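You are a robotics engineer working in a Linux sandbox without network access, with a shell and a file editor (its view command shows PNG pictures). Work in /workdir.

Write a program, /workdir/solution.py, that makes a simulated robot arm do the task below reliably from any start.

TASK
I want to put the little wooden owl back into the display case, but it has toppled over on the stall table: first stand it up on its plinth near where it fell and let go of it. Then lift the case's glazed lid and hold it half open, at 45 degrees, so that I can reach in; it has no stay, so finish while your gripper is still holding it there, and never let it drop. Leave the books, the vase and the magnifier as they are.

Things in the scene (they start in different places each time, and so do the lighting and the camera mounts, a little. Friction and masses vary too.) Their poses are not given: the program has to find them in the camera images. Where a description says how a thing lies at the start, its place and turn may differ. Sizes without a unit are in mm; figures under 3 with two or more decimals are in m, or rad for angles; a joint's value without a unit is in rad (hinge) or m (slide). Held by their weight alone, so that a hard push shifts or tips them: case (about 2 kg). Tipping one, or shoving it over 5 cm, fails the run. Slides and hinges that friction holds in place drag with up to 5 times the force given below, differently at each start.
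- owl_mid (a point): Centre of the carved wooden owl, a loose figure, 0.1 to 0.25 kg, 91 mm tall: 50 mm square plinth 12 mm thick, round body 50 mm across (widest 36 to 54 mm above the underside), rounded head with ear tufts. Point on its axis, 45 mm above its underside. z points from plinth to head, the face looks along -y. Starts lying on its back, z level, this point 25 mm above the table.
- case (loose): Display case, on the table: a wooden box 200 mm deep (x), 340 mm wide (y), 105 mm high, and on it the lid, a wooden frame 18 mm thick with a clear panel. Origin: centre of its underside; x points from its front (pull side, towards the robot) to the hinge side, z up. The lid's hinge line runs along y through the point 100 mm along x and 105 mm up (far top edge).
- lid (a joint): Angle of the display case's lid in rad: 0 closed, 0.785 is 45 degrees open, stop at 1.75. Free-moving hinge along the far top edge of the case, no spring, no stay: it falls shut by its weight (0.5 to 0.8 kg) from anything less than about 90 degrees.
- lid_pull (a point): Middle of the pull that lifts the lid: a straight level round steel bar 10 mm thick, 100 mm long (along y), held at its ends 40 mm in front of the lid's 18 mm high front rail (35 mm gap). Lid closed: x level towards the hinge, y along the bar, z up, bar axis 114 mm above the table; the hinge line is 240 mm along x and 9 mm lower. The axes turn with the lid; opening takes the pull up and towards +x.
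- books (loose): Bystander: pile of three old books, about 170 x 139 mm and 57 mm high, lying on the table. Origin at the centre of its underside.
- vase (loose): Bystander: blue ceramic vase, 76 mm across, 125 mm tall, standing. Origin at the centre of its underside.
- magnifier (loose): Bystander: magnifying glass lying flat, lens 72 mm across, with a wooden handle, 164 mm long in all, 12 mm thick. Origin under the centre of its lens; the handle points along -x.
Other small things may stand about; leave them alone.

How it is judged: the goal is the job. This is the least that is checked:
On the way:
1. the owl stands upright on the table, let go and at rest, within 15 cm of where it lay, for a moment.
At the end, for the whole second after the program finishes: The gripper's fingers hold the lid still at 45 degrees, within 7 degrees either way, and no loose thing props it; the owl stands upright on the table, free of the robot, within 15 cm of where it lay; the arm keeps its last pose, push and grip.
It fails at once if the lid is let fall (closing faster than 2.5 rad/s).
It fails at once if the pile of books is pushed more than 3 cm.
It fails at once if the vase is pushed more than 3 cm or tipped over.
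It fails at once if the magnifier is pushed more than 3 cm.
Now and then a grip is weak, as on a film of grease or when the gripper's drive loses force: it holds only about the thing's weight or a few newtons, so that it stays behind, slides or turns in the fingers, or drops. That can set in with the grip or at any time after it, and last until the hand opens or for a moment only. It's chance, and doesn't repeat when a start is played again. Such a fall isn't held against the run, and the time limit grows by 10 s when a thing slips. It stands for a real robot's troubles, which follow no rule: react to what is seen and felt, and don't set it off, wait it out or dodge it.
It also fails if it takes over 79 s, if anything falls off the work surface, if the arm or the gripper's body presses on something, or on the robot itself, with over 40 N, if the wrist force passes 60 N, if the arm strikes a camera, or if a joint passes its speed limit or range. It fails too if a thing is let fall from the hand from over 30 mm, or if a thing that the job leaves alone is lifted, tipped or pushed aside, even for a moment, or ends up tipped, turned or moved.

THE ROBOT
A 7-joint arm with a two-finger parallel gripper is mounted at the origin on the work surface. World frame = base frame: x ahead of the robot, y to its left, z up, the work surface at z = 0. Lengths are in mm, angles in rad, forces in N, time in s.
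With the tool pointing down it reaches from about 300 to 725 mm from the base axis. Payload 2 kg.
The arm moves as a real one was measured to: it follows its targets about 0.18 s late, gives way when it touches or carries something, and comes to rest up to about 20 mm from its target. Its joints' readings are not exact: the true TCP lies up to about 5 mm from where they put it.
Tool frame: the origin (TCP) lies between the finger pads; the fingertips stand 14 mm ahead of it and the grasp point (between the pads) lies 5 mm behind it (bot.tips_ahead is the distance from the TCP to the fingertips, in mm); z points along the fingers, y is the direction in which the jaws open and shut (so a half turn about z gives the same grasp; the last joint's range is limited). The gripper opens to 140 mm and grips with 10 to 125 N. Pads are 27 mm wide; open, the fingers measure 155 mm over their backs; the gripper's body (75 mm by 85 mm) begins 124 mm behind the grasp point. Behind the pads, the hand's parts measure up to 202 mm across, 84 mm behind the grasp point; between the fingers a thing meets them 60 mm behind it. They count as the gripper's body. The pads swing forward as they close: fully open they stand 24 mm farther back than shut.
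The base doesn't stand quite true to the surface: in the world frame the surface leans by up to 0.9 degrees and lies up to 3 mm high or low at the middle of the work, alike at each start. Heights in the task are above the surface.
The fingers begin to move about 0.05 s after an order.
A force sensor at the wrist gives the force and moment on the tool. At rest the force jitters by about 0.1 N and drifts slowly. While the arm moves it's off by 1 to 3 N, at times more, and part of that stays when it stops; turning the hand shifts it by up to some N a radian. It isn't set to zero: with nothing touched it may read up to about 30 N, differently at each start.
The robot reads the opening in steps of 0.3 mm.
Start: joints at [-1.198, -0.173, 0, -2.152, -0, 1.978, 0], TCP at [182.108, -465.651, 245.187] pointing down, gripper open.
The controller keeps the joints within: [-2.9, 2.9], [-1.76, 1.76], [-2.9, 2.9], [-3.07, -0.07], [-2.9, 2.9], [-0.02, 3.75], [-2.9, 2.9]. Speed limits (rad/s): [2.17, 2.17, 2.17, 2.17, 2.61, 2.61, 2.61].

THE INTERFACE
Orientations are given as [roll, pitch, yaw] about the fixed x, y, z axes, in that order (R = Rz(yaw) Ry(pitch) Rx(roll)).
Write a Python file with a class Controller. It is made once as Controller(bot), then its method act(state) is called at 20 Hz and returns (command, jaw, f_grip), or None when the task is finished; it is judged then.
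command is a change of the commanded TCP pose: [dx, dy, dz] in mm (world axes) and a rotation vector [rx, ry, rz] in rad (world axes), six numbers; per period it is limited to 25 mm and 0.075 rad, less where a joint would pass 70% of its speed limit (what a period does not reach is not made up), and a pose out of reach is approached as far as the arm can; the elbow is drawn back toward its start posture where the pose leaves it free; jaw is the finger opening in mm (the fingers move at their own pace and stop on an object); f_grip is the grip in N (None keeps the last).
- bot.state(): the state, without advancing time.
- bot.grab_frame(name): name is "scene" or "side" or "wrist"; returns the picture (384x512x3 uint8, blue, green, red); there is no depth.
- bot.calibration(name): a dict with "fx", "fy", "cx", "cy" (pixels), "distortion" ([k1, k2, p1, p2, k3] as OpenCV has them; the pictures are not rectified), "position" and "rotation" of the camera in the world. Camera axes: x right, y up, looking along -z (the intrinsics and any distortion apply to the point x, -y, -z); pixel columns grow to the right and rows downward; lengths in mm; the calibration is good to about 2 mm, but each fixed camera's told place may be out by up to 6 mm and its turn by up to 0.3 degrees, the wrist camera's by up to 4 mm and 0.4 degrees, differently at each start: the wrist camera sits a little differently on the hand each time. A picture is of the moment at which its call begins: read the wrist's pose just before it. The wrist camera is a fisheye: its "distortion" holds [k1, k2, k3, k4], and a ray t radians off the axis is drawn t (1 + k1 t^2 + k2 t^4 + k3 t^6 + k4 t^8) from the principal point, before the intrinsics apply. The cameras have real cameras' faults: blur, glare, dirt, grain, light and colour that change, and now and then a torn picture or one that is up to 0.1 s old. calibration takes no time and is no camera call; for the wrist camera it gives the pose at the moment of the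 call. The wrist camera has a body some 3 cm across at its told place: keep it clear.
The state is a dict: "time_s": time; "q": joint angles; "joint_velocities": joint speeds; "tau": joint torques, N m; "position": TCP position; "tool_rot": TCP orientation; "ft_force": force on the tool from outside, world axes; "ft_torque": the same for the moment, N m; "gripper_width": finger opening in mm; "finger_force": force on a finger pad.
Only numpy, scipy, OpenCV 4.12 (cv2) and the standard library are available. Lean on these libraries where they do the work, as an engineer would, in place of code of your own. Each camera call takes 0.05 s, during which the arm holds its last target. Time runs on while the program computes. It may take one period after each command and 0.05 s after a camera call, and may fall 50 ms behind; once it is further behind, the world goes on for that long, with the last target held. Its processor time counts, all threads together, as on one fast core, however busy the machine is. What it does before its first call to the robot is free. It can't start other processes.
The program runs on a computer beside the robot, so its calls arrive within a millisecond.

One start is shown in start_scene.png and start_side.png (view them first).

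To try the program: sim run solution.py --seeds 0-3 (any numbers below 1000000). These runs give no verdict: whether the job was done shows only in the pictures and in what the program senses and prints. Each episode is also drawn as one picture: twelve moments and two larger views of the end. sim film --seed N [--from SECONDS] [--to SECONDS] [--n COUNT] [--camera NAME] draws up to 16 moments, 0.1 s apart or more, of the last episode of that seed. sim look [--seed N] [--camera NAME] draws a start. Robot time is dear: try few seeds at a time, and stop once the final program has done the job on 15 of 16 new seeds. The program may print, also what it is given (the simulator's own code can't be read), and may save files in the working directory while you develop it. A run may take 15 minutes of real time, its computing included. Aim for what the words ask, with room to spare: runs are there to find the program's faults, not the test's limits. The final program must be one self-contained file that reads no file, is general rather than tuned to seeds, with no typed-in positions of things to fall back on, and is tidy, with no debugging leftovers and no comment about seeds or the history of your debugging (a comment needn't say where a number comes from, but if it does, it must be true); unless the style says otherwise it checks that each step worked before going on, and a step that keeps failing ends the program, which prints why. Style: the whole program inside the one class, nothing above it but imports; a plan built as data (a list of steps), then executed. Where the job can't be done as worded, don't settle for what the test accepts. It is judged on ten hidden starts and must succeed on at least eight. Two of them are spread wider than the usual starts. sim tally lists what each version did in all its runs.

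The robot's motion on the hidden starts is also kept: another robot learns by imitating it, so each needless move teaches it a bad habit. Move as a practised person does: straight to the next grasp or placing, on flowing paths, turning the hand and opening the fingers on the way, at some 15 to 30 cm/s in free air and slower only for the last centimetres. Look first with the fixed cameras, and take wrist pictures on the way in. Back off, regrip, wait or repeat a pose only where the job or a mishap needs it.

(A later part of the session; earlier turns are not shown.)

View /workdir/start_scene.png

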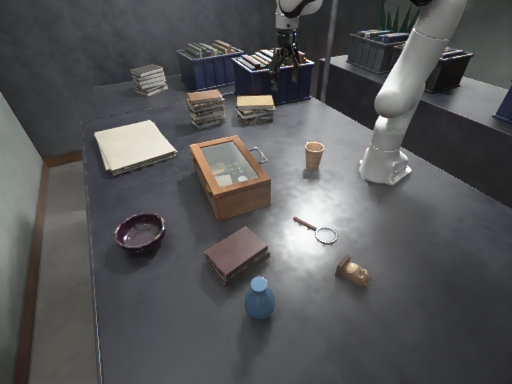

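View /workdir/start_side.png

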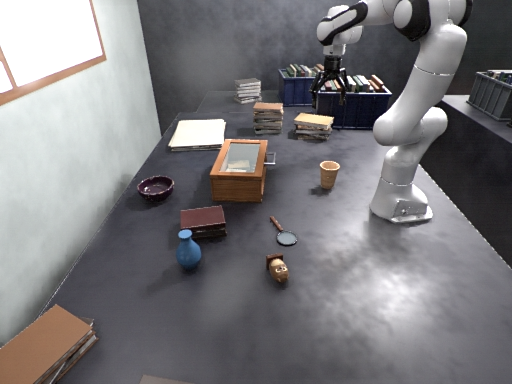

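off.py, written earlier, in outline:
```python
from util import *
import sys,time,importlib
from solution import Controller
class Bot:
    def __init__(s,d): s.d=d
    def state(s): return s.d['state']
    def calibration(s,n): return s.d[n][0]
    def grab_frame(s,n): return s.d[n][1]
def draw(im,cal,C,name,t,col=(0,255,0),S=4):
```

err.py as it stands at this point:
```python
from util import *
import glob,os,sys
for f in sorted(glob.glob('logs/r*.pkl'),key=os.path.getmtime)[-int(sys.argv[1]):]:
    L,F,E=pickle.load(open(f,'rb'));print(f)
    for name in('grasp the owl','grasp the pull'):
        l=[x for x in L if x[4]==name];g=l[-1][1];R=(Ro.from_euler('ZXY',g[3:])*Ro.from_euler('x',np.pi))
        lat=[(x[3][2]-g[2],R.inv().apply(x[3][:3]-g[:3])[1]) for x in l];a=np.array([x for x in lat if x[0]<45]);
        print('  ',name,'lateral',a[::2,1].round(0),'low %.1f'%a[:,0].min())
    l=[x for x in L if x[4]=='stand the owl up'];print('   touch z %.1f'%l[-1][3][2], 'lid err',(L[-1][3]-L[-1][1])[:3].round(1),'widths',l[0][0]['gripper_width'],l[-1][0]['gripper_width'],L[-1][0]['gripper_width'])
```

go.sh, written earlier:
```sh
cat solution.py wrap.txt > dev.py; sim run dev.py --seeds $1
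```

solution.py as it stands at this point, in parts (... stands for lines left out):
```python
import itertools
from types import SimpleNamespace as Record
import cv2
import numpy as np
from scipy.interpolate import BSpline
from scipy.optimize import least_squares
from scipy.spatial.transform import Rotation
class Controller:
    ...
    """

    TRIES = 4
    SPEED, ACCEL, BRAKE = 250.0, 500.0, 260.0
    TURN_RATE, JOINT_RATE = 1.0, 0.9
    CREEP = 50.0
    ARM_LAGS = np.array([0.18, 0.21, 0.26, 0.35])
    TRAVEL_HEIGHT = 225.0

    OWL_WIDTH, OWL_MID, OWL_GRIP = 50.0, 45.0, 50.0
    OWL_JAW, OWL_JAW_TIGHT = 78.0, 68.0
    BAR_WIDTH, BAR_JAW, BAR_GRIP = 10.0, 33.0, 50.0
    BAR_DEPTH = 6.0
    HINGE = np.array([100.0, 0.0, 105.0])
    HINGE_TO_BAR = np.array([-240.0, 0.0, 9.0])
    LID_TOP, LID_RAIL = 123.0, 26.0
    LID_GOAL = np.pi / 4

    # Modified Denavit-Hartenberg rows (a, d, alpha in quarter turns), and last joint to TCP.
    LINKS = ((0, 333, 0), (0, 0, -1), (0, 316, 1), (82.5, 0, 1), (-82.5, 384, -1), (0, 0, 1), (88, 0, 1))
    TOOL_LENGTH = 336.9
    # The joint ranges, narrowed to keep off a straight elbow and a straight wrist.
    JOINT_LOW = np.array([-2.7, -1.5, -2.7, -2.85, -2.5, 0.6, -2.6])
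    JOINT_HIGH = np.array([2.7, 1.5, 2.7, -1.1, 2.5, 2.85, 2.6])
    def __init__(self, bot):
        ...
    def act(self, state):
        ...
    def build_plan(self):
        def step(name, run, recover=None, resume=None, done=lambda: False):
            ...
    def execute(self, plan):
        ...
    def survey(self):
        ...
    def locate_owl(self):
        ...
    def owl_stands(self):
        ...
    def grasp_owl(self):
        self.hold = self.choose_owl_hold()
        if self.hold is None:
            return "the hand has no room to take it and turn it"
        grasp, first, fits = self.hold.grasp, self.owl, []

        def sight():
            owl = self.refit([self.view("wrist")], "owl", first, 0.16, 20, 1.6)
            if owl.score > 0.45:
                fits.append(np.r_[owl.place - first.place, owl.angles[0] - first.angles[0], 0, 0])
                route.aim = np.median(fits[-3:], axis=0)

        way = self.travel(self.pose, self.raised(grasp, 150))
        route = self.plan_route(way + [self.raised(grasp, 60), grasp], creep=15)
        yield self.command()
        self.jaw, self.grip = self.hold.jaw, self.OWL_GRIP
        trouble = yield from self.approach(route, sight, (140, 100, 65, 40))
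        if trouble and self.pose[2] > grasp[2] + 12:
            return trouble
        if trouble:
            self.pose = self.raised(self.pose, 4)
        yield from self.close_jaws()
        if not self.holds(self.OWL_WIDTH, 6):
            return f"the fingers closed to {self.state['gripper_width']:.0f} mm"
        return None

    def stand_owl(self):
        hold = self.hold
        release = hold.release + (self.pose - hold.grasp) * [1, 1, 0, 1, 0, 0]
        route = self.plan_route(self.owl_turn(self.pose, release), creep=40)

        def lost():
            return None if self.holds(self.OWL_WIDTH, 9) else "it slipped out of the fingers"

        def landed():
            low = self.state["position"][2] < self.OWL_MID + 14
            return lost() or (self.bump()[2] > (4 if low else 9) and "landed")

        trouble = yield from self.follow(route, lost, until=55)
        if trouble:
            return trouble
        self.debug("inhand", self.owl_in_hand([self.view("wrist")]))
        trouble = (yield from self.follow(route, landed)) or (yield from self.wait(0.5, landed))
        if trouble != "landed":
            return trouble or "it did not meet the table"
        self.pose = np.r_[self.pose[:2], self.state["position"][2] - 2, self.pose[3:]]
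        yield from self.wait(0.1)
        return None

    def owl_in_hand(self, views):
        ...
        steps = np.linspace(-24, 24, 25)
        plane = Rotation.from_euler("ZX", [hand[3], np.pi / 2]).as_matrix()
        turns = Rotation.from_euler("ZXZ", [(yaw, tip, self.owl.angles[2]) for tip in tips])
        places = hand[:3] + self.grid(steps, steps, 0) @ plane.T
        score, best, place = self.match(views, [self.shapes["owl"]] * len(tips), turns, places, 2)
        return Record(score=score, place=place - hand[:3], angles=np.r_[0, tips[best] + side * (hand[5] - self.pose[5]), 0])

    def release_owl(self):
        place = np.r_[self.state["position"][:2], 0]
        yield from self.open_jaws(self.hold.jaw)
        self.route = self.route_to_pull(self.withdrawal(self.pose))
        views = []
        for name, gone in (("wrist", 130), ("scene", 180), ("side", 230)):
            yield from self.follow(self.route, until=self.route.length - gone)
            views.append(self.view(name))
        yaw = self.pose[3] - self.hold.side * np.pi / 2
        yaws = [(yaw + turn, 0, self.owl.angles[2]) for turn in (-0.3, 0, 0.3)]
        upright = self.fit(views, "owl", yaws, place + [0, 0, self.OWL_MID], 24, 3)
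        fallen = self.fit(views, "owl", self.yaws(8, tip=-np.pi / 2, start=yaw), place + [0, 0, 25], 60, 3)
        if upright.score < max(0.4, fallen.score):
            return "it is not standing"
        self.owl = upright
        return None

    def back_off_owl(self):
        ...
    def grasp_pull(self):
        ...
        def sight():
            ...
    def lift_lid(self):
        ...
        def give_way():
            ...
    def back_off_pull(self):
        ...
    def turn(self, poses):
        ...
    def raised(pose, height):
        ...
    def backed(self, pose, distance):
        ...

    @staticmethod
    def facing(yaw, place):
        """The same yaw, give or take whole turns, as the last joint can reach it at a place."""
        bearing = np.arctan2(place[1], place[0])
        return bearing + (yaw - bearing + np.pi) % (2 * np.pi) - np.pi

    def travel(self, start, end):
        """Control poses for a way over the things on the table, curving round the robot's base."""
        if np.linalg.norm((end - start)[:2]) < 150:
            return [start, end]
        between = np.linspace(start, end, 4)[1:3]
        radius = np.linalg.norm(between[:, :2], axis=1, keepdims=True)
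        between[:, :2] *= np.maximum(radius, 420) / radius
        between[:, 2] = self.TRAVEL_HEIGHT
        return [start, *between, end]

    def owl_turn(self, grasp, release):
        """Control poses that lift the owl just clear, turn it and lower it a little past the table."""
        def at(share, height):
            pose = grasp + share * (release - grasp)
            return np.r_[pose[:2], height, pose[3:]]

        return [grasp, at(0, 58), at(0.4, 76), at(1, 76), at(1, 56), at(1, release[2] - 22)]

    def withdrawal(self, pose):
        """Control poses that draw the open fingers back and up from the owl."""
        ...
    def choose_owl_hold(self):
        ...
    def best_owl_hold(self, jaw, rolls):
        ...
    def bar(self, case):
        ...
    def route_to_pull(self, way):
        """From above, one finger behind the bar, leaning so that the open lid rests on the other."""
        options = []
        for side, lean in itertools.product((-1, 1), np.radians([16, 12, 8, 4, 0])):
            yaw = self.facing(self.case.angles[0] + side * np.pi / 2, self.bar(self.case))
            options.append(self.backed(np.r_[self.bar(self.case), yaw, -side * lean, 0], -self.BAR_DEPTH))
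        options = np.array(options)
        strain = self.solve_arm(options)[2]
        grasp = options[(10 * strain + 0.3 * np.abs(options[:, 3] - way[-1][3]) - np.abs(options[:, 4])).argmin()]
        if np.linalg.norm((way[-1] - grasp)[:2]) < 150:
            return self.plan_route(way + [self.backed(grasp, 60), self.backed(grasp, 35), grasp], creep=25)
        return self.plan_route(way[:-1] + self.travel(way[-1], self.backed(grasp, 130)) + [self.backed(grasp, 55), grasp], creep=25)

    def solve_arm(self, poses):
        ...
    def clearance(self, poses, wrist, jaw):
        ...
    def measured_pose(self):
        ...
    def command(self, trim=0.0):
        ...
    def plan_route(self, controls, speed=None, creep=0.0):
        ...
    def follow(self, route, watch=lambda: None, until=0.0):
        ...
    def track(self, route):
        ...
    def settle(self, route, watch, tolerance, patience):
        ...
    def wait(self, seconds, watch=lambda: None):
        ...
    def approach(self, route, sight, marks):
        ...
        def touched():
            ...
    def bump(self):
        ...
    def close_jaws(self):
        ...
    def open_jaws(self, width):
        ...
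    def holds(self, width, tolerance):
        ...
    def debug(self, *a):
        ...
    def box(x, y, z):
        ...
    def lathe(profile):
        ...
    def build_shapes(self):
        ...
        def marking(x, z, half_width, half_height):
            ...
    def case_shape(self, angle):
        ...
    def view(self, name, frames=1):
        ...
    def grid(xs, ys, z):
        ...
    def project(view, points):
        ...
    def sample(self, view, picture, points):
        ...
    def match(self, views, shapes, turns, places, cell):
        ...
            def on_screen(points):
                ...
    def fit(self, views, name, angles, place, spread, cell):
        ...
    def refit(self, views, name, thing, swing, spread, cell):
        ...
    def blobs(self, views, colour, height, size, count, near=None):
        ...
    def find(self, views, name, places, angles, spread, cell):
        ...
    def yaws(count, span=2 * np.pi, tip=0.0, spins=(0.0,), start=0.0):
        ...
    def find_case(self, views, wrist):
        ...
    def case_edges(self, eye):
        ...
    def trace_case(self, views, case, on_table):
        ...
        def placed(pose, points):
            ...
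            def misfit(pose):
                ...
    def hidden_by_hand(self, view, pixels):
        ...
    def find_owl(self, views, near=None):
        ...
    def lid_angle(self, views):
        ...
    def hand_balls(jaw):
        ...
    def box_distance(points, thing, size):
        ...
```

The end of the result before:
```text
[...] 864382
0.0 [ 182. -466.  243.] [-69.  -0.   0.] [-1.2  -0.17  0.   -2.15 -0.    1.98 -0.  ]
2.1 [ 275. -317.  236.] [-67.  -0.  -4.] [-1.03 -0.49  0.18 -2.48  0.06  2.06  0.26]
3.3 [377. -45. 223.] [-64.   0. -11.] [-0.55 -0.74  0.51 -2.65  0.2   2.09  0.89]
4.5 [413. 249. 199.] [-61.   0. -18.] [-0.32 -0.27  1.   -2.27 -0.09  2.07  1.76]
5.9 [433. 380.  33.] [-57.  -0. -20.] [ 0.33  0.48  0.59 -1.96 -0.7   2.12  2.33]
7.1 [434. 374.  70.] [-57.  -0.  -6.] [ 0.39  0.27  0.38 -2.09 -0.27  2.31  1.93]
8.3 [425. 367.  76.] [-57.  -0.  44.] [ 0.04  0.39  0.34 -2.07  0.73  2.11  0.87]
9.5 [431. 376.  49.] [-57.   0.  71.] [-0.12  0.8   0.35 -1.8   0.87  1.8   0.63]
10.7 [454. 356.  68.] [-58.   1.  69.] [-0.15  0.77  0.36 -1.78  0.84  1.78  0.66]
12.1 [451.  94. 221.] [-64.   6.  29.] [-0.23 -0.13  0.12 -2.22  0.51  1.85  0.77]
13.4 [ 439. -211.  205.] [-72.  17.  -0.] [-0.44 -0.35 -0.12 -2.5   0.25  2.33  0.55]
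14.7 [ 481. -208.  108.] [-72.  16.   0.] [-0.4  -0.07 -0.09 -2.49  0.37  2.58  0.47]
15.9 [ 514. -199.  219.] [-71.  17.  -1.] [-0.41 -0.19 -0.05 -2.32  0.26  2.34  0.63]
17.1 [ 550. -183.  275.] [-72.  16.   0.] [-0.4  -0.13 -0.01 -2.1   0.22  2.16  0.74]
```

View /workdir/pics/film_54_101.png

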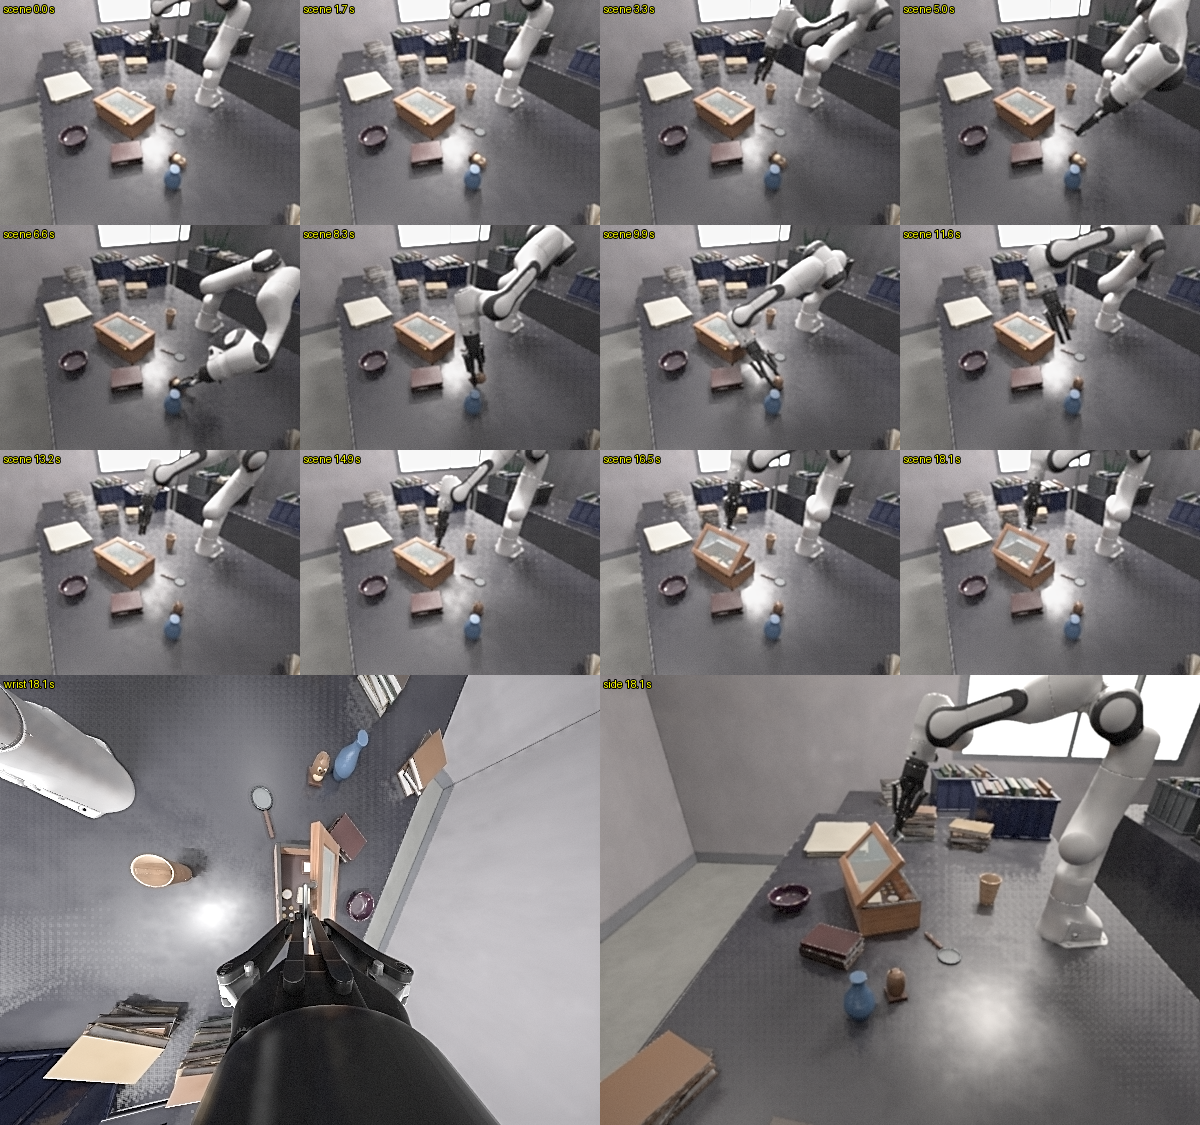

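```bash
cd /workdir; cat > nul.py <<'E'
exec(open('ident.py').read().split('def build')[0])
q0=np.array([-1.198,-.173,0,-2.152,0,1.978,0]);A=[];Y=[]
for S,*_ in runs:
    t=np.array([s['time_s'] for s in S]);q=np.array([s['q'] for s in S]);v=np.gradient(q,t,axis=0)
    for a,b in zip(q[10:],v[10:]):
        n=np.linalg.svd(jac(a))[2][-1];A.append(n*(q0-a));Y.append(n@b)
A=np.array(A);Y=np.array(Y);x=np.linalg.lstsq(A,Y,rcond=None)[0];print(x,Y.std(),(Y-A@x).std())
E
python3 nul.py
```

```text
[-0.1   0.17  0.52  0.26  0.47  0.88 -0.21] 0.2491168918662116 0.09676727435221606
```

```bash
cd /workdir; cat > nul2.py <<'E'
exec(open('ident.py').read().split('def build')[0])
from scipy.optimize import least_squares
q0=np.array([-1.198,-.173,0,-2.152,0,1.978,0])
def simq(P,R,w,q=q0):
    q=q.copy();out=[]
    for p,r in zip(P,R):
        J=jac(q);Jp=np.linalg.pinv(J);q=q+.05*(np.eye(7)-Jp@J)@(w*(q0-q))
        for _ in range(2):
            T=fk(q);e=np.r_[p-T[:3,3]-336.87*T[:3,2],300*Ro.from_matrix(r@T[:3,:3].T).as_rotvec()];q=q+Jp@e
        out.append(q)
    return np.array(out)
if __name__=='__main__':
  def res(w):
    o=[]
    for S,P,R,_ in runs[:4]:
        n=200;q=np.array([s['q'] for s in S]);o.append(simq(P[:n],R.as_matrix()[:n],w)[:,2]-q[5:n+5,2])
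    return np.concatenate(o)
  for w0 in ([0,.5,.5,.5,.5,.5,0],):
    r=least_squares(res,w0,max_nfev=15,loss='soft_l1',f_scale=.05,diff_step=None);print(r.x,np.abs(r.fun).reshape(4,-1).mean(1))
E
time python3 nul2.py
```

```text
[-0.04  0.4   0.61  0.13  0.6   0.61  0.06] [0.01 0.02 0.03 0.01]

real	0m18.306s
user	0m18.702s
sys	0m0.085s
```

```bash
cd /workdir; python3 - <<'E'
s=open('solution.py').read()
def rep(a,b,new):
    global s
    i=s.index(a);j=s.index(b,i);s=s[:i]+new+s[j:]
s=s.replace("123.0, 26.0","123.0, 30.0").replace("TRAVEL_HEIGHT = 225.0","TRAVEL_HEIGHT, TRAVEL_RADIUS = 215.0, 520.0")
rep("    def travel","    def owl_turn",'''    def travel(self, start, end):
        """Control poses for a way over the things on the table.

        It curves round the robot's base: a way that passes close by makes the elbow swing over.
        """
        if np.linalg.norm((end - start)[:2]) < 150:
            return [start, end]
        between = np.linspace(start, end, 5)[1:4]
        bearing = np.linspace(np.arctan2(start[1], start[0]), np.arctan2(end[1], end[0]), 5)[1:4]
        radius = np.linspace(np.linalg.norm(start[:2]), np.linalg.norm(end[:2]), 5)[1:4].clip(self.TRAVEL_RADIUS)
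        between[:, :3] = np.c_[radius * np.cos(bearing), radius * np.sin(bearing), [self.TRAVEL_HEIGHT] * 3]
        between[:, 4:] = np.outer([0.55, 0.2, 0], start[4:]) + np.outer([0, 0.2, 0.55], end[4:])
        return [start, *between, end]

''')
open('solution.py','w').write(s)
E
cat > off5.py <<'E'
from off import *
exec(open('ident.py').read().split('runs=[]')[0])
src=open('nul2.py').read();exec(src[src.index('q0='):src.index("if __name__")])
def run(g):
    try:
        while True: next(g)
    except StopIteration as e: return e.value
LO=np.array([-2.9,-1.76,-2.9,-3.07,-2.9,-.02,-2.9]);HI=np.array([2.9,1.76,2.9,-.07,2.9,3.75,2.9])
def ticks(C,r):
    out=[];at=v=0
    while at<r.length:
        v=min(v+C.ACCEL*.05,r.top_speed,max(C.CREEP,np.sqrt(2*C.BRAKE*max(r.length-at-r.creep,0))));at+=v*.05
        out.append([np.interp(at,r.marks,c) for c in r.poses.T])
    return out+[out[-1]]*10
def episode(C,k):
    h=C.choose_owl_hold();g=h.grasp
    a=ticks(C,C.plan_route(C.travel(C.pose,C.raised(g,150))+[C.raised(g,60),g],creep=15))
    b=ticks(C,C.plan_route(C.owl_turn(g,h.release),creep=40));c=ticks(C,C.route_to_pull(C.withdrawal(h.release)))
    P=np.array(a+b+c);q=simq(P[:,:3],C.turn(P).as_matrix(),np.array([0,.4,.6,.15,.6,.6,.05]))
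    v=np.abs(np.diff(q,axis=0))*20;v[len(a)+len(b)-1]=0;m=np.minimum(q-LO,HI-q).min(0)
    print(k,h.side,np.degrees([g[5],h.release[3]-g[3]]).round(),round(h.room),'q3',q[:,2].min().round(2),q[:,2].max().round(2),'v',v.max().round(2),v.max(0).argmax()+1,v.max(1).argmax()-len(a),'margin',m.min().round(2),m.argmin()+1,'q6max',q[:,5].max().round(2),'q4',q[:,3].max().round(2),len(a)/20,len(b)/20,len(c)/20)
if __name__=='__main__':
  for k in range(48):
    d=load(k);C=Controller(Bot(d));run(C.survey()),run(C.locate_owl());episode(C,k)
E
python3 off5.py
```

```text
0 -1 [-26.   0.] 40 q3 -0.2 0.73 v 0.93 2 91 margin 0.4 4 q6max 2.71 q4 -1.87 5.9 3.95 5.0
1 -1 [-26.  30.] 27 q3 -0.11 0.52 v 0.91 7 41 margin 0.3 7 q6max 2.76 q4 -1.18 6.0 4.4 5.1
2 -1 [-38.  15.] 41 q3 -0.18 0.86 v 1.01 7 -45 margin 0.24 7 q6max 2.7 q4 -1.95 5.2 4.2 4.3
3 -1 [-20. -60.] 19 q3 -0.11 0.44 v 1.06 5 48 margin 0.34 5 q6max 2.8 q4 -1.5 5.7 5.2 5.75
4 -1 [-32.  15.] 41 q3 -0.25 0.78 v 0.97 6 8 margin 0.29 7 q6max 2.61 q4 -1.83 5.3 4.2 4.6
5 1 [38. 30.] 41 q3 -0.14 0.56 v 0.95 7 13 margin 0.22 4 q6max 2.74 q4 -1.74 5.8 4.4 4.45
6 -1 [-26.   0.] 36 q3 -0.25 0.57 v 0.93 7 35 margin 0.28 4 q6max 2.69 q4 -1.47 6.05 4.05 5.25
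7 -1 [-20. -75.] 23 q3 -0.13 0.61 v 0.97 7 110 margin 0.34 4 q6max 2.73 q4 -2.01 5.6 4.95 5.45
8 -1 [-45.   0.] 32 q3 -0.17 0.77 v 0.98 1 -38 margin 0.31 4 q6max 2.7 q4 -1.74 5.55 3.85 4.35
9 -1 [-20. -45.] 29 q3 -0.33 0.91 v 1.0 5 8 margin 0.53 4 q6max 2.57 q4 -2.12 5.65 4.2 5.35
10 -1 [-26. -30.] 19 q3 -0.31 0.5 v 1.03 5 48 margin 0.3 4 q6max 2.73 q4 -1.2 6.2 4.8 5.9
11 -1 [-45. -45.] 20 q3 -0.2 0.6 v 0.87 5 8 margin 0.31 4 q6max 2.73 q4 -1.69 5.85 4.25 4.95
12 -1 [-32. -30.] 28 q3 0.0 0.59 v 0.87 5 8 margin 0.25 4 q6max 2.75 q4 -1.76 5.55 4.0 4.35
13 -1 [-32.  15.] 33 q3 -0.18 0.91 v 1.05 7 -37 margin 0.32 7 q6max 2.65 q4 -2.0 5.2 4.25 4.25
14 -1 [-45. -15.] 32 q3 -0.24 0.94 v 1.11 1 -36 margin 0.37 7 q6max 2.61 q4 -1.94 5.5 3.95 4.3
15 -1 [-45.   0.] 37 q3 -0.0 1.15 v 1.39 1 -36 margin 0.35 4 q6max 2.75 q4 -1.78 5.45 4.0 3.85
16 -1 [-45. -30.] 32 q3 -0.3 0.72 v 0.89 1 -38 margin 0.29 4 q6max 2.71 q4 -1.69 6.15 4.15 5.25
17 -1 [-32. -30.] 31 q3 -0.22 0.74 v 0.89 5 8 margin 0.4 4 q6max 2.69 q4 -1.78 5.85 4.05 5.05
18 -1 [-20. -15.] 17 q3 -0.28 0.64 v 1.23 7 51 margin 0.23 7 q6max 2.87 q4 -1.29 5.9 5.0 5.75
19 -1 [-20.  30.] 29 q3 -0.03 0.7 v 1.0 7 8 margin 0.2 7 q6max 2.75 q4 -1.96 5.35 4.55 4.65
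20 -1 [-26.   0.] 36 q3 -0.06 0.95 v 1.07 7 8 margin 0.35 4 q6max 2.76 q4 -2.15 5.5 4.2 4.5
21 -1 [-26. -15.] 31 q3 -0.26 1.08 v 1.09 5 8 margin 0.33 4 q6max 2.63 q4 -2.04 5.5 4.1 4.85
22 -1 [-38. -45.] 29 q3 -0.24 1.02 v 1.15 7 -38 margin 0.25 4 q6max 2.66 q4 -2.13 5.35 4.45 4.75
23 -1 [-32.  15.] 41 q3 -0.12 0.76 v 0.97 7 -48 margin 0.26 7 q6max 2.73 q4 -1.8 5.25 4.25 4.35
24 -1 [-45. -15.] 27 q3 -0.24 0.54 v 0.83 1 -40 margin 0.54 4 q6max 2.7 q4 -1.39 5.7 3.9 4.8
25 -1 [-32.  15.] 40 q3 -0.04 0.84 v 0.97 6 8 margin 0.26 7 q6max 2.76 q4 -1.79 5.9 4.2 4.25
26 -1 [-45. -45.] 11 q3 -0.33 0.99 v 1.16 7 -40 margin 0.36 4 q6max 2.65 q4 -2.11 5.2 4.35 5.0
27 -1 [-38. -15.] 16 q3 -0.15 0.59 v 0.85 7 -53 margin 0.32 4 q6max 2.72 q4 -1.6 5.75 4.05 4.75
28 -1 [-20. -30.] 20 q3 -0.32 0.69 v 0.99 5 8 margin 0.34 4 q6max 2.59 q4 -1.98 5.2 4.55 5.5
29 -1 [-45.  15.] 20 q3 -0.08 1.11 v 1.3 1 -35 margin 0.27 4 q6max 2.63 q4 -1.39 5.3 4.35 4.25
30 -1 [-20. -30.] 29 q3 -0.24 0.87 v 0.97 5 8 margin 0.44 4 q6max 2.64 q4 -2.1 5.7 4.05 5.05
31 -1 [-20. -45.] 29 q3 -0.22 0.76 v 0.94 2 93 margin 0.39 4 q6max 2.64 q4 -2.12 5.3 4.1 4.9
32 -1 [-20. -15.] 29 q3 -0.16 0.86 v 1.02 5 8 margin 0.29 4 q6max 2.73 q4 -2.11 5.55 4.0 5.0
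33 -1 [-20.   0.] 29 q3 -0.22 0.6 v 0.95 2 92 margin 0.4 4 q6max 2.64 q4 -1.84 5.45 3.95 5.0
34 -1 [-32.  15.] 41 q3 -0.26 0.92 v 1.07 7 8 margin 0.26 7 q6max 2.59 q4 -2.03 5.35 4.3 4.45
35 -1 [-20. -15.] 29 q3 -0.19 0.86 v 1.0 5 8 margin 0.26 4 q6max 2.69 q4 -2.09 5.75 4.0 5.0
36 -1 [-32. -15.] 30 q3 -0.3 0.6 v 0.86 5 8 margin 0.58 4 q6max 2.57 q4 -1.57 5.85 3.9 5.25
37 -1 [-20. -15.] 29 q3 -0.26 0.92 v 1.0 5 8 margin 0.4 4 q6max 2.62 q4 -1.89 5.2 4.05 4.85
38 -1 [-32.  15.] 41 q3 -0.18 0.83 v 0.97 7 9 margin 0.28 7 q6max 2.68 q4 -1.88 5.6 4.2 4.45
39 -1 [-45.   0.] 29 q3 -0.11 0.61 v 0.89 2 124 margin 0.21 4 q6max 2.73 q4 -1.49 5.55 3.8 4.4
40 -1 [-20.   0.] 29 q3 -0.06 0.59 v 0.95 2 93 margin 0.3 4 q6max 2.76 q4 -1.64 6.05 4.1 4.9
41 -1 [-32.  15.] 31 q3 -0.29 0.82 v 0.99 7 9 margin 0.24 7 q6max 2.64 q4 -1.95 5.45 4.25 4.8
42 -1 [-20. -15.] 29 q3 -0.17 0.51 v 0.96 2 88 margin 0.44 4 q6max 2.69 q4 -1.47 5.9 3.8 5.0
43 -1 [-20.  15.] 29 q3 -0.15 0.84 v 1.0 7 8 margin 0.39 7 q6max 2.75 q4 -1.97 5.95 4.25 5.1
44 -1 [-20.  15.] 29 q3 -0.34 0.66 v 0.94 2 98 margin 0.33 7 q6max 2.52 q4 -1.78 5.85 4.25 5.35
45 -1 [-20. -15.] 29 q3 -0.0 0.69 v 0.95 2 92 margin 0.3 4 q6max 2.76 q4 -1.93 6.2 3.95 4.75
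46 -1 [-45. -15.] 36 q3 -0.23 0.59 v 0.85 7 91 margin 0.34 4 q6max 2.75 q4 -1.28 6.4 3.95 5.2
47 -1 [-26. -15.] 17 q3 -0.11 0.61 v 0.88 5 32 margin 0.36 4 q6max 2.72 q4 -1.91 5.55 4.1 4.65
```

```bash
cd /workdir; cat > off6.py <<'E'
from off5 import *
import io,contextlib,itertools,solution
Cs=[]
for k in (2,9,13,15,20,21,22,26,29,37,3,18):
    C=Controller(Bot(load(k)));run(C.survey()),run(C.locate_owl());Cs.append((k,C))
prod=itertools.product
for side in (-1,1):
  solution.itertools=type('X',(),{'product':staticmethod(lambda *a,**k:prod((side,),*a[1:]) if len(a)==4 else prod(*a,**k))})
  for r in (440,480,520,560):
    Controller.TRAVEL_RADIUS=r;o=io.StringIO()
    with contextlib.redirect_stdout(o):
        for k,C in Cs:
            try: episode(C,k)
            except AttributeError: pass
    ls=o.getvalue().splitlines();g=lambda key,i:np.array([float(l.split(key)[1].split()[i]) for l in ls])
    print(side,r,'q3',g('q3',1),'margin',g('margin',0).min(),'T',g('q4',1).mean().round(2),g('q4',2).mean().round(2),g('q4',3).mean().round(2))
  print(g(']',0))
E
python3 off6.py
```

```text
-1 440 q3 [1.01 1.   1.16 1.16 1.27 1.79 1.03 0.99 1.12 1.12 0.44 0.64] margin 0.22 T 5.34 4.36 4.64
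-1 480 q3 [1.01 1.   1.15 1.16 1.19 1.81 1.03 0.99 1.12 1.06 0.44 0.64] margin 0.22 T 5.35 4.36 4.67
-1 520 q3 [0.86 0.91 0.91 1.15 0.95 1.08 1.02 0.99 1.11 0.92 0.44 0.64] margin 0.23 T 5.43 4.36 4.79
-1 560 q3 [0.66 0.78 0.71 0.87 0.77 0.87 0.8  0.87 0.88 0.79 0.44 0.64] margin 0.23 T 5.61 4.36 4.97
[41. 29. 33. 37. 36. 31. 29. 11. 20. 29. 19. 17.]
1 440 q3 [0.59 0.72 0.62 0.58 0.7  0.79 0.58 0.53 0.57 0.77 0.56 0.6 ] margin 0.04 T 5.47 4.35 4.53
1 480 q3 [0.59 0.72 0.62 0.58 0.69 0.76 0.58 0.53 0.57 0.75 0.56 0.6 ] margin 0.04 T 5.47 4.35 4.57
1 520 q3 [0.56 0.7  0.58 0.58 0.63 0.72 0.58 0.53 0.57 0.72 0.56 0.6 ] margin 0.04 T 5.51 4.35 4.69
1 560 q3 [0.5  0.66 0.51 0.54 0.57 0.66 0.53 0.52 0.54 0.67 0.56 0.6 ] margin 0.04 T 5.63 4.35 4.86
[30. 41. 40. 40. 40. 40. 29. 11. 20. 40. 11. 15.]
```

```bash
cd /workdir; python3 - <<'E'
s=open('solution.py').read()
def rep(a,b,new):
    global s
    i=s.index(a);j=s.index(b,i);s=s[:i]+new+s[j:]
s=s.replace("TRAVEL_HEIGHT, TRAVEL_RADIUS = 215.0, 520.0","TRAVEL_HEIGHT = 215.0")
s=s.replace("def travel(self, start, end):","def travel(self, start, end, berth):").replace(".clip(self.TRAVEL_RADIUS)",".clip(berth)")
s=s.replace("It curves round the robot's base: a way that passes close by makes the elbow swing over.","It gives the robot's base a berth, as a way that passes close by makes the elbow swing over.")
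s=s.replace("self.raised(grasp, 150))","self.raised(grasp, 160), 550)").replace("self.backed(grasp, 130))","self.backed(grasp, 140), 450)")
rep("        self.debug(\"inhand\"","    def release_owl",'''        lean = self.owl_lean([self.view("wrist")])
        if lean:
            yield from self.wait(0.3)
            lean = self.owl_lean([self.view(name) for name in ("wrist", "scene", "side")])
        pitch = self.pose[5] + hold.side * lean
        lay_down = lean != 0 and abs(pitch) > self.PITCH_LIMIT
        if lean:
            print(f"The owl has turned by {np.degrees(lean):.0f} degrees in the fingers.")
            if lay_down:
                pitch = np.clip(pitch + hold.side * np.pi / 2, -np.pi / 4, np.pi / 4)
            level = np.r_[self.pose[:2], 70, self.pose[3], 0, pitch]
            depth = 70 - (25 if lay_down else self.OWL_MID) + 20
            route = self.plan_route([self.pose, level, self.raised(level, -10), self.raised(level, -depth)], creep=40)
            yield from self.follow(route, lost, until=depth)
        trouble = (yield from self.follow(route, landed)) or (yield from self.wait(0.5, landed))
        if trouble != "landed":
            return trouble or "it did not meet the table"
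        self.pose = np.r_[self.pose[:2], self.state["position"][2] - 2, self.pose[3:]]
        yield from self.wait(0.1)
        return "it had to be laid down for a new grip" if lay_down else None

    def owl_lean(self, views):
        """How far the held owl leans once the hand has its commanded pitch; 0 unless plainly seen."""
        hand, side = self.measured_pose(), self.hold.side
        upright = side * (self.pose[5] - hand[5])
        steps = np.linspace(-14, 14, 15)
        places = hand[:3] + Rotation.from_euler("ZX", [hand[3], np.pi / 2]).apply(
            self.grid(steps, steps, 0).reshape(-1, 3)).reshape(15, 15, 3)

        def best(leans):
            turns = [(hand[3] - side * np.pi / 2, upright + lean, self.owl.angles[2]) for lean in leans]
            score, index, _ = self.match(views, [self.shapes["owl"]] * len(leans), Rotation.from_euler("ZXZ", turns), places, 2)
            return score, leans[index]

        straight = best(np.radians([-8, 0, 8]))[0]
        score, lean = best(np.radians(np.r_[-96:-15:8, 16:65:8]))
        self.debug("lean", straight, score, np.degrees(lean))
        return lean if score > max(0.5, straight + 0.02) else 0.0

''')
s=s.replace("    OWL_JAW, OWL","    PITCH_LIMIT = np.radians(77)\n    OWL_JAW, OWL")
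open('solution.py','w').write(s)
E
sed -i 's/C.raised(g,150))/C.raised(g,160),550)/' off5.py; python3 off5.py | awk '{print}' | cut -d' ' -f1-30 | sort -t'q' -k2 | sed -n '1,4p;44,48p'; sh go.sh 104-109; python3 err.py 6
```

```text
25 -1 [-32.  15.] 40 q3 -0.02 0.7 v 0.95 6 8 margin 0.28 7 q6max 2.75 q4 -1.78 6.05 4.2 4.15
40 -1 [-20.   0.] 29 q3 -0.05 0.58 v 0.95 2 93 margin 0.3 4 q6max 2.76 q4 -1.63 6.1 4.1 4.85
29 -1 [-45.  15.] 20 q3 -0.06 0.96 v 1.07 7 -40 margin 0.27 4 q6max 2.63 q4 -1.39 5.45 4.35 4.2
20 -1 [-26.   0.] 36 q3 -0.09 0.81 v 1.04 7 8 margin 0.35 4 q6max 2.76 q4 -2.13 5.7 4.2 4.25
26 -1 [-45. -45.] 11 q3 -0.35 0.94 v 1.1 7 -41 margin 0.36 4 q6max 2.65 q4 -2.12 5.3 4.35 4.9
12 -1 [-32. -30.] 28 q3 0.0 0.59 v 0.87 5 8 margin 0.25 4 q6max 2.75 q4 -1.76 5.6 4.0 4.35
19 -1 [-20.  30.] 29 q3 0.0 0.6 v 0.98 7 8 margin 0.21 7 q6max 2.75 q4 -1.95 5.5 4.55 4.45
45 -1 [-20. -15.] 29 q3 0.0 0.68 v 0.95 2 92 margin 0.3 4 q6max 2.76 q4 -1.93 6.25 3.95 4.65
15 -1 [-45.   0.] 37 q3 0.0 0.95 v 1.01 7 -41 margin 0.35 4 q6max 2.75 q4 -1.78 5.55 4.0 3.8
seed 104: ran (19.37 s, 0.67 s of it while the program computed)
  peaks (forces smoothed over 0.04 s; joint_speed as a share of its limit): {'wrist_N': 7.63, 'joint_speed': 0.47}
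  printed:
    0.05 case [0.68 [ 550. -226.    0.] [-17.6   0.    0. ]] [ 416.56 -183.65  114.  ]
    0.61 owl 2 [0.79 [369.5 335.5  25. ] [ 41. -90.   0.]]
    0.61 hold [-49.   0. -20.] [-64.   0.  70.] 28.74 78.00
    5.26 owl 1 [0.88 [369.5 338.7  25. ] [ 36.4 -90.    0. ]]
    5.41 owl 1 [0.83 [373.5 336.3  25. ] [ 36.4 -90.    0. ]]
    5.61 owl 1 [0.85 [375.9 333.1  25. ] [ 38.7 -90.    0. ]]
    5.81 owl 1 [0.85 [375.9 333.1  25. ] [ 36.4 -90.    0. ]]
    9.56 lean 0.79 0.77 -80.00
    12.06 check [0.80 [377.8 336.4  45. ] [16.7  0.   0. ]]
    12.06 check [0.64 [373.3 337.9  25. ] [331.7 -90.    0. ]]
    13.61 case [0.41 [ 555.  -223.5    8.6] [-16.9   0.    0. ]] [ 421.03 -182.9   122.63]
    13.76 case [0.54 [ 553.9 -223.2    8.1] [-17.3   0.    0. ]] [ 420.29 -181.52  122.15]
    13.91 case [0.66 [ 555.5 -224.9    5.7] [-16.5   0.    0. ]] [ 421.24 -185.11  119.69]
    14.11 case [0.59 [ 552.9 -224.5    8.1] [-16.7   0.    0. ]] [ 418.83 -184.16  122.08]
    17.66 lid 42.00
    The owl stands and the lid is held half open.
    tag 892578 [(0.0, 'survey'), (0.1, 'find'), (0.6, 'grasp'), (7.0, 'stand'), (10.7, 'let'), (12.1, 'grasp'), (15.4, 'lift')]
seed 105: ran (19.2 s, 0.75 s of it while the program computed)
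  peaks (forces smoothed over 0.04 s; joint_speed as a share of its limit): {'wrist_N': 7.29, 'joint_speed': 0.35}
  printed:
    0.05 case [0.64 [607.5 -83.    0. ] [-0.5  0.   0. ]] [467.55 -81.65 114.  ]
    0.61 owl 2 [0.82 [465.5 313.5  25. ] [ 45. -90.   0.]]
    0.61 hold [-45.   0. -38.] [-75.   0.  52.] 33.16 78.00
    5.03 owl 1 [0.81 [475.9 320.7  25. ] [ 47.3 -90.    0. ]]
    5.23 owl 1 [0.83 [470.3 333.5  25. ] [ 47.3 -90.    0. ]]
    5.38 owl 1 [0.83 [475.1 321.5  25. ] [ 47.3 -90.    0. ]]
    5.58 owl 1 [0.84 [475.1 321.5  25. ] [ 47.3 -90.    0. ]]
    9.33 lean 0.74 0.77 64.00
    9.68 lean 0.74 0.74 16.00
    12.35 check [0.88 [474.1 329.8  45. ] [14.  0.  0.]]
    12.35 check [0.69 [471.1 326.8  25. ] [329. -90.   0.]]
    13.40 case [0.41 [616.9 -85.6   9.4] [0.5 0.  0. ]] [476.89 -86.8  123.44]
    13.60 case [0.53 [617.4 -81.2   8.6] [0.8 0.  0. ]] [477.39 -83.17 122.56]
    13.75 case [0.49 [623.4 -81.2   1.8] [2.1 0.  0. ]] [483.46 -86.32 115.82]
    13.90 case [0.41 [620.7 -82.4   5.6] [2. 0. 0.]] [480.75 -87.36 119.6 ]
    17.50 lid 45.00
    The owl stands and the lid is held half open.
    tag 868704 [(0.0, 'survey'), (0.1, 'find'), (0.6, 'grasp'), (6.7, 'stand'), (11.0, 'let'), (12.3, 'grasp'), (15.2, 'lift')]
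seed 106: ran (19.68 s, 0.73 s of it while the program computed)
  peaks (forces smoothed over 0.04 s; joint_speed as a share of its limit): {'wrist_N': 7.68, 'joint_speed': 0.48}
  printed:
    0.05 case [0.75 [ 507.7 -375.6    0. ] [-11.7   0.    0. ]] [ 370.63 -347.24  114.  ]
    0.60 owl 2 [0.87 [429.5 239.5  25. ] [ 22.5 -90.    0. ]]
    0.60 hold [-68.   0. -20.] [-82.   0.  70.] 28.74 78.00
    4.82 owl 1 [0.80 [434.3 238.7  25. ] [ 22.5 -90.    0. ]]
    4.97 owl 1 [0.81 [429.5 244.3  25. ] [ 22.5 -90.    0. ]]
    5.17 owl 1 [0.80 [433.5 240.3  25. ] [ 22.5 -90.    0. ]]
    5.37 owl 1 [0.81 [433.5 240.3  25. ] [ 22.5 -90.    0. ]]
    9.02 lean 0.70 0.76 -88.00
    9.37 lean 0.81 0.79 16.00
    12.03 check [0.84 [434.1 244.4  45. ] [5.3 0.  0. ]]
    12.03 check [0.71 [432.6 256.4  25. ] [  5.3 -90.    0. ]]
    13.88 case [0.48 [ 506.2 -378.     9.4] [-10.8   0.    0. ]] [ 368.73 -351.69  123.42]
    14.03 case [0.60 [ 506.5 -377.2    7.1] [-11.3   0.    0. ]] [ 369.19 -349.92  121.11]
    14.23 case [0.59 [ 508.8 -377.5    3.6] [-10.7   0.    0. ]] [ 371.22 -351.57  117.6 ]
    14.38 case [0.58 [ 508.1 -377.5    4.7] [-10.8   0.    0. ]] [ 370.63 -351.17  118.68]
    17.98 lid 45.00
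    The owl stands and the lid is held half open.
    tag 858992 [(0.0, 'survey'), (0.1, 'find'), (0.6, 'grasp'), (6.5, 'stand'), (10.7, 'let'), (12.0, 'grasp'), (15.7, 'lift')]
seed 107: ran (13.94 s, 1.29 s of it while the program computed)
  peaks (forces smoothed over 0.04 s; joint_speed as a share of its limit): {'wrist_N': 7.38, 'joint_speed': 0.45}
  printed:
    0.05 case [0.64 [627.2 -99.2   0. ] [17.  0.  0.]] [ 493.32 -140.17  114.  ]
    0.62 owl 2 [0.55 [ 210.  -166.5   25. ] [337.5 -90.    0. ]]
    0.62 hold [-113.    0.  -26.] [-128.    0.   64.] 41.34 78.00
    3.67 owl 1 [0.48 [ 200.4 -186.5   25. ] [328.3 -90.    0. ]]
    3.83 owl 1 [0.48 [ 201.2 -186.5   25. ] [328.3 -90.    0. ]]
    4.0 s: could not grasp the owl: the fingers met something
    8.18 case [0.68 [ 622.3 -103.3    4.6] [18.  0.  0.]] [ 489.17 -146.49  118.55]
    8.32 case [0.59 [ 623.3 -104.2    3.7] [18.  0.  0.]] [ 490.14 -147.36  117.68]
    8.47 case [0.61 [ 625.8 -103.3    0.1] [18.4  0.   0. ]] [ 492.93 -147.48  114.1 ]
    8.68 case [0.55 [ 625.9 -103.8    0.5] [18.7  0.   0. ]] [ 493.31 -148.64  114.53]
    12.22 lid 45.00
    The owl stands and the lid is held half open.
    tag 885727 [(0.0, 'survey'), (0.1, 'find'), (0.6, 'grasp'), (5.7, 'find'), (5.8, 'grasp'), (9.9, 'lift')]
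seed 108: ran (19.47 s, 0.72 s of it while the program computed)
  peaks (forces smoothed over 0.04 s; joint_speed as a share of its limit): {'wrist_N': 7.25, 'joint_speed': 0.41}
  printed:
    0.05 case [0.58 [ 594.2 -188.7    0. ] [-8.1  0.   0. ]] [ 455.62 -168.93  114.  ]
    0.58 owl 2 [0.86 [463.5 346.   25. ] [ 57. -90.   0.]]
    0.58 hold [-33.   0. -26.] [-63.   0.  64.] 33.23 78.00
    5.14 owl 1 [0.89 [472.3 342.   25. ] [ 57. -90.   0.]]
    5.29 owl 1 [0.88 [472.3 342.   25. ] [ 57. -90.   0.]]
    5.49 owl 1 [0.88 [471.5 342.   25. ] [ 54.7 -90.    0. ]]
    5.69 owl 1 [0.86 [470.7 342.8  25. ] [ 57. -90.   0.]]
    9.39 lean 0.76 0.78 -80.00
    9.74 lean 0.78 0.77 16.00
    12.51 check [0.86 [472.2 349.2  45. ] [22.1  0.   0. ]]
    12.51 check [0.68 [470.7 352.2  25. ] [ 22.1 -90.    0. ]]
    14.01 case [0.39 [ 600.6 -191.     4. ] [-9.  0.  0.]] [ 462.29 -169.19  118.02]
    14.16 case [0.49 [ 594.2 -210.8    9.6] [-10.1   0.    0. ]] [ 456.43 -186.2   123.56]
    14.36 case [0.53 [ 600.9 -189.1    2.6] [-8.8  0.   0. ]] [ 462.58 -167.75  116.6 ]
    14.51 case [0.55 [ 600.7 -189.1    3. ] [-8.8  0.   0. ]] [ 462.38 -167.68  117.04]
    17.76 lid 45.00
    The owl stands and the lid is held half open.
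    tag 878655 [(0.0, 'survey'), (0.1, 'find'), (0.6, 'grasp'), (6.8, 'stand'), (11.2, 'let'), (12.5, 'grasp'), (15.8, 'lift')]
seed 109: ran (19.87 s, 0.67 s of it while the program computed)
  peaks (forces smoothed over 0.04 s; joint_speed as a share of its limit): {'wrist_N': 7.13, 'joint_speed': 0.49}
  printed:
    0.05 case [0.70 [ 581.8 -156.5    0. ] [-8.  0.  0.]] [ 443.12 -136.97  114.  ]
    0.59 owl 2 [0.59 [601. 272.  25.] [  0. -90.   0.]]
    0.59 hold [-90.   0. -20.] [-135.    0.   70.] 17.58 78.00
    4.95 owl 1 [0.90 [610.6 261.6  25. ] [  6.9 -90.    0. ]]
    5.10 owl 1 [0.90 [610.6 261.6  25. ] [  6.9 -90.    0. ]]
    5.30 owl 1 [0.89 [609.8 262.4  25. ] [  9.2 -90.    0. ]]
    5.50 owl 1 [0.88 [609.  263.2  25. ] [  9.2 -90.    0. ]]
    9.75 lean 0.68 0.68 -16.00
    12.25 check [0.69 [614.6 267.   45. ] [-35.4   0.    0. ]]
    12.25 check [0.62 [610.1 256.5  25. ] [144.6 -90.    0. ]]
    14.50 case [0.58 [ 591.4 -157.9    6.9] [-7.5  0.   0. ]] [ 452.62 -139.64  120.92]
    14.65 case [0.64 [ 591.1 -156.7    7.1] [-7.3  0.   0. ]] [ 452.21 -138.8   121.13]
    14.80 case [0.61 [ 590.3 -156.9    7.6] [-7.4  0.   0. ]] [ 451.5  -138.84  121.56]
    15.00 case [0.69 [ 591.1 -157.    -2.7] [-7.2  0.   0. ]] [ 452.2  -139.31  111.31]
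    18.15 lid 45.00
    The owl stands and the lid is held half open.
    tag 882000 [(0.0, 'survey'), (0.1, 'find'), (0.6, 'grasp'), (6.5, 'stand'), (10.9, 'let'), (12.2, 'grasp'), (16.3, 'lift')]
seed 104 drawn, picture: /workdir/pics/film_60_104.png
seed 105 drawn, picture: /workdir/pics/film_60_105.png
seed 106 drawn, picture: /workdir/pics/film_60_106.png
seed 107 drawn, picture: /workdir/pics/film_60_107.png
seed 108 drawn, picture: /workdir/pics/film_60_108.png
seed 109 drawn, picture: /workdir/pics/film_60_109.png
6 run
logs/r885727.pkl
   grasp the owl lateral [-146. -164. -184. -204. -221. -232. -242. -251. -256. -259. -258. -254. -244. -229. -209. -186. -163. -141. -119.  -94.  -69.  -45.  -16.    4.    8.    4.    9.   11.    5.    2.    2.    3.    3.
    2.    1.    1.    1.    1.    1.    1.    1.    0.] low -63.5
   grasp the pull lateral [ 5.  5.  4.  2.  1.  0. -1. -1. -1. -1.] low 0.5
Traceback (most recent call last):
  File "/workdir/err.py", line 9, in <module>
    l=[x for x in L if x[4]=='stand the owl up'];print('   touch z %.1f'%l[-1][3][2], 'lid err',(L[-1][3]-L[-1][1])[:3].round(1),'widths',l[0][0]['gripper_width'],l[-1][0]['gripper_width'],L[-1][0]['gripper_width'])
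                                                                         ~^^^^
IndexError: list index out of range
```

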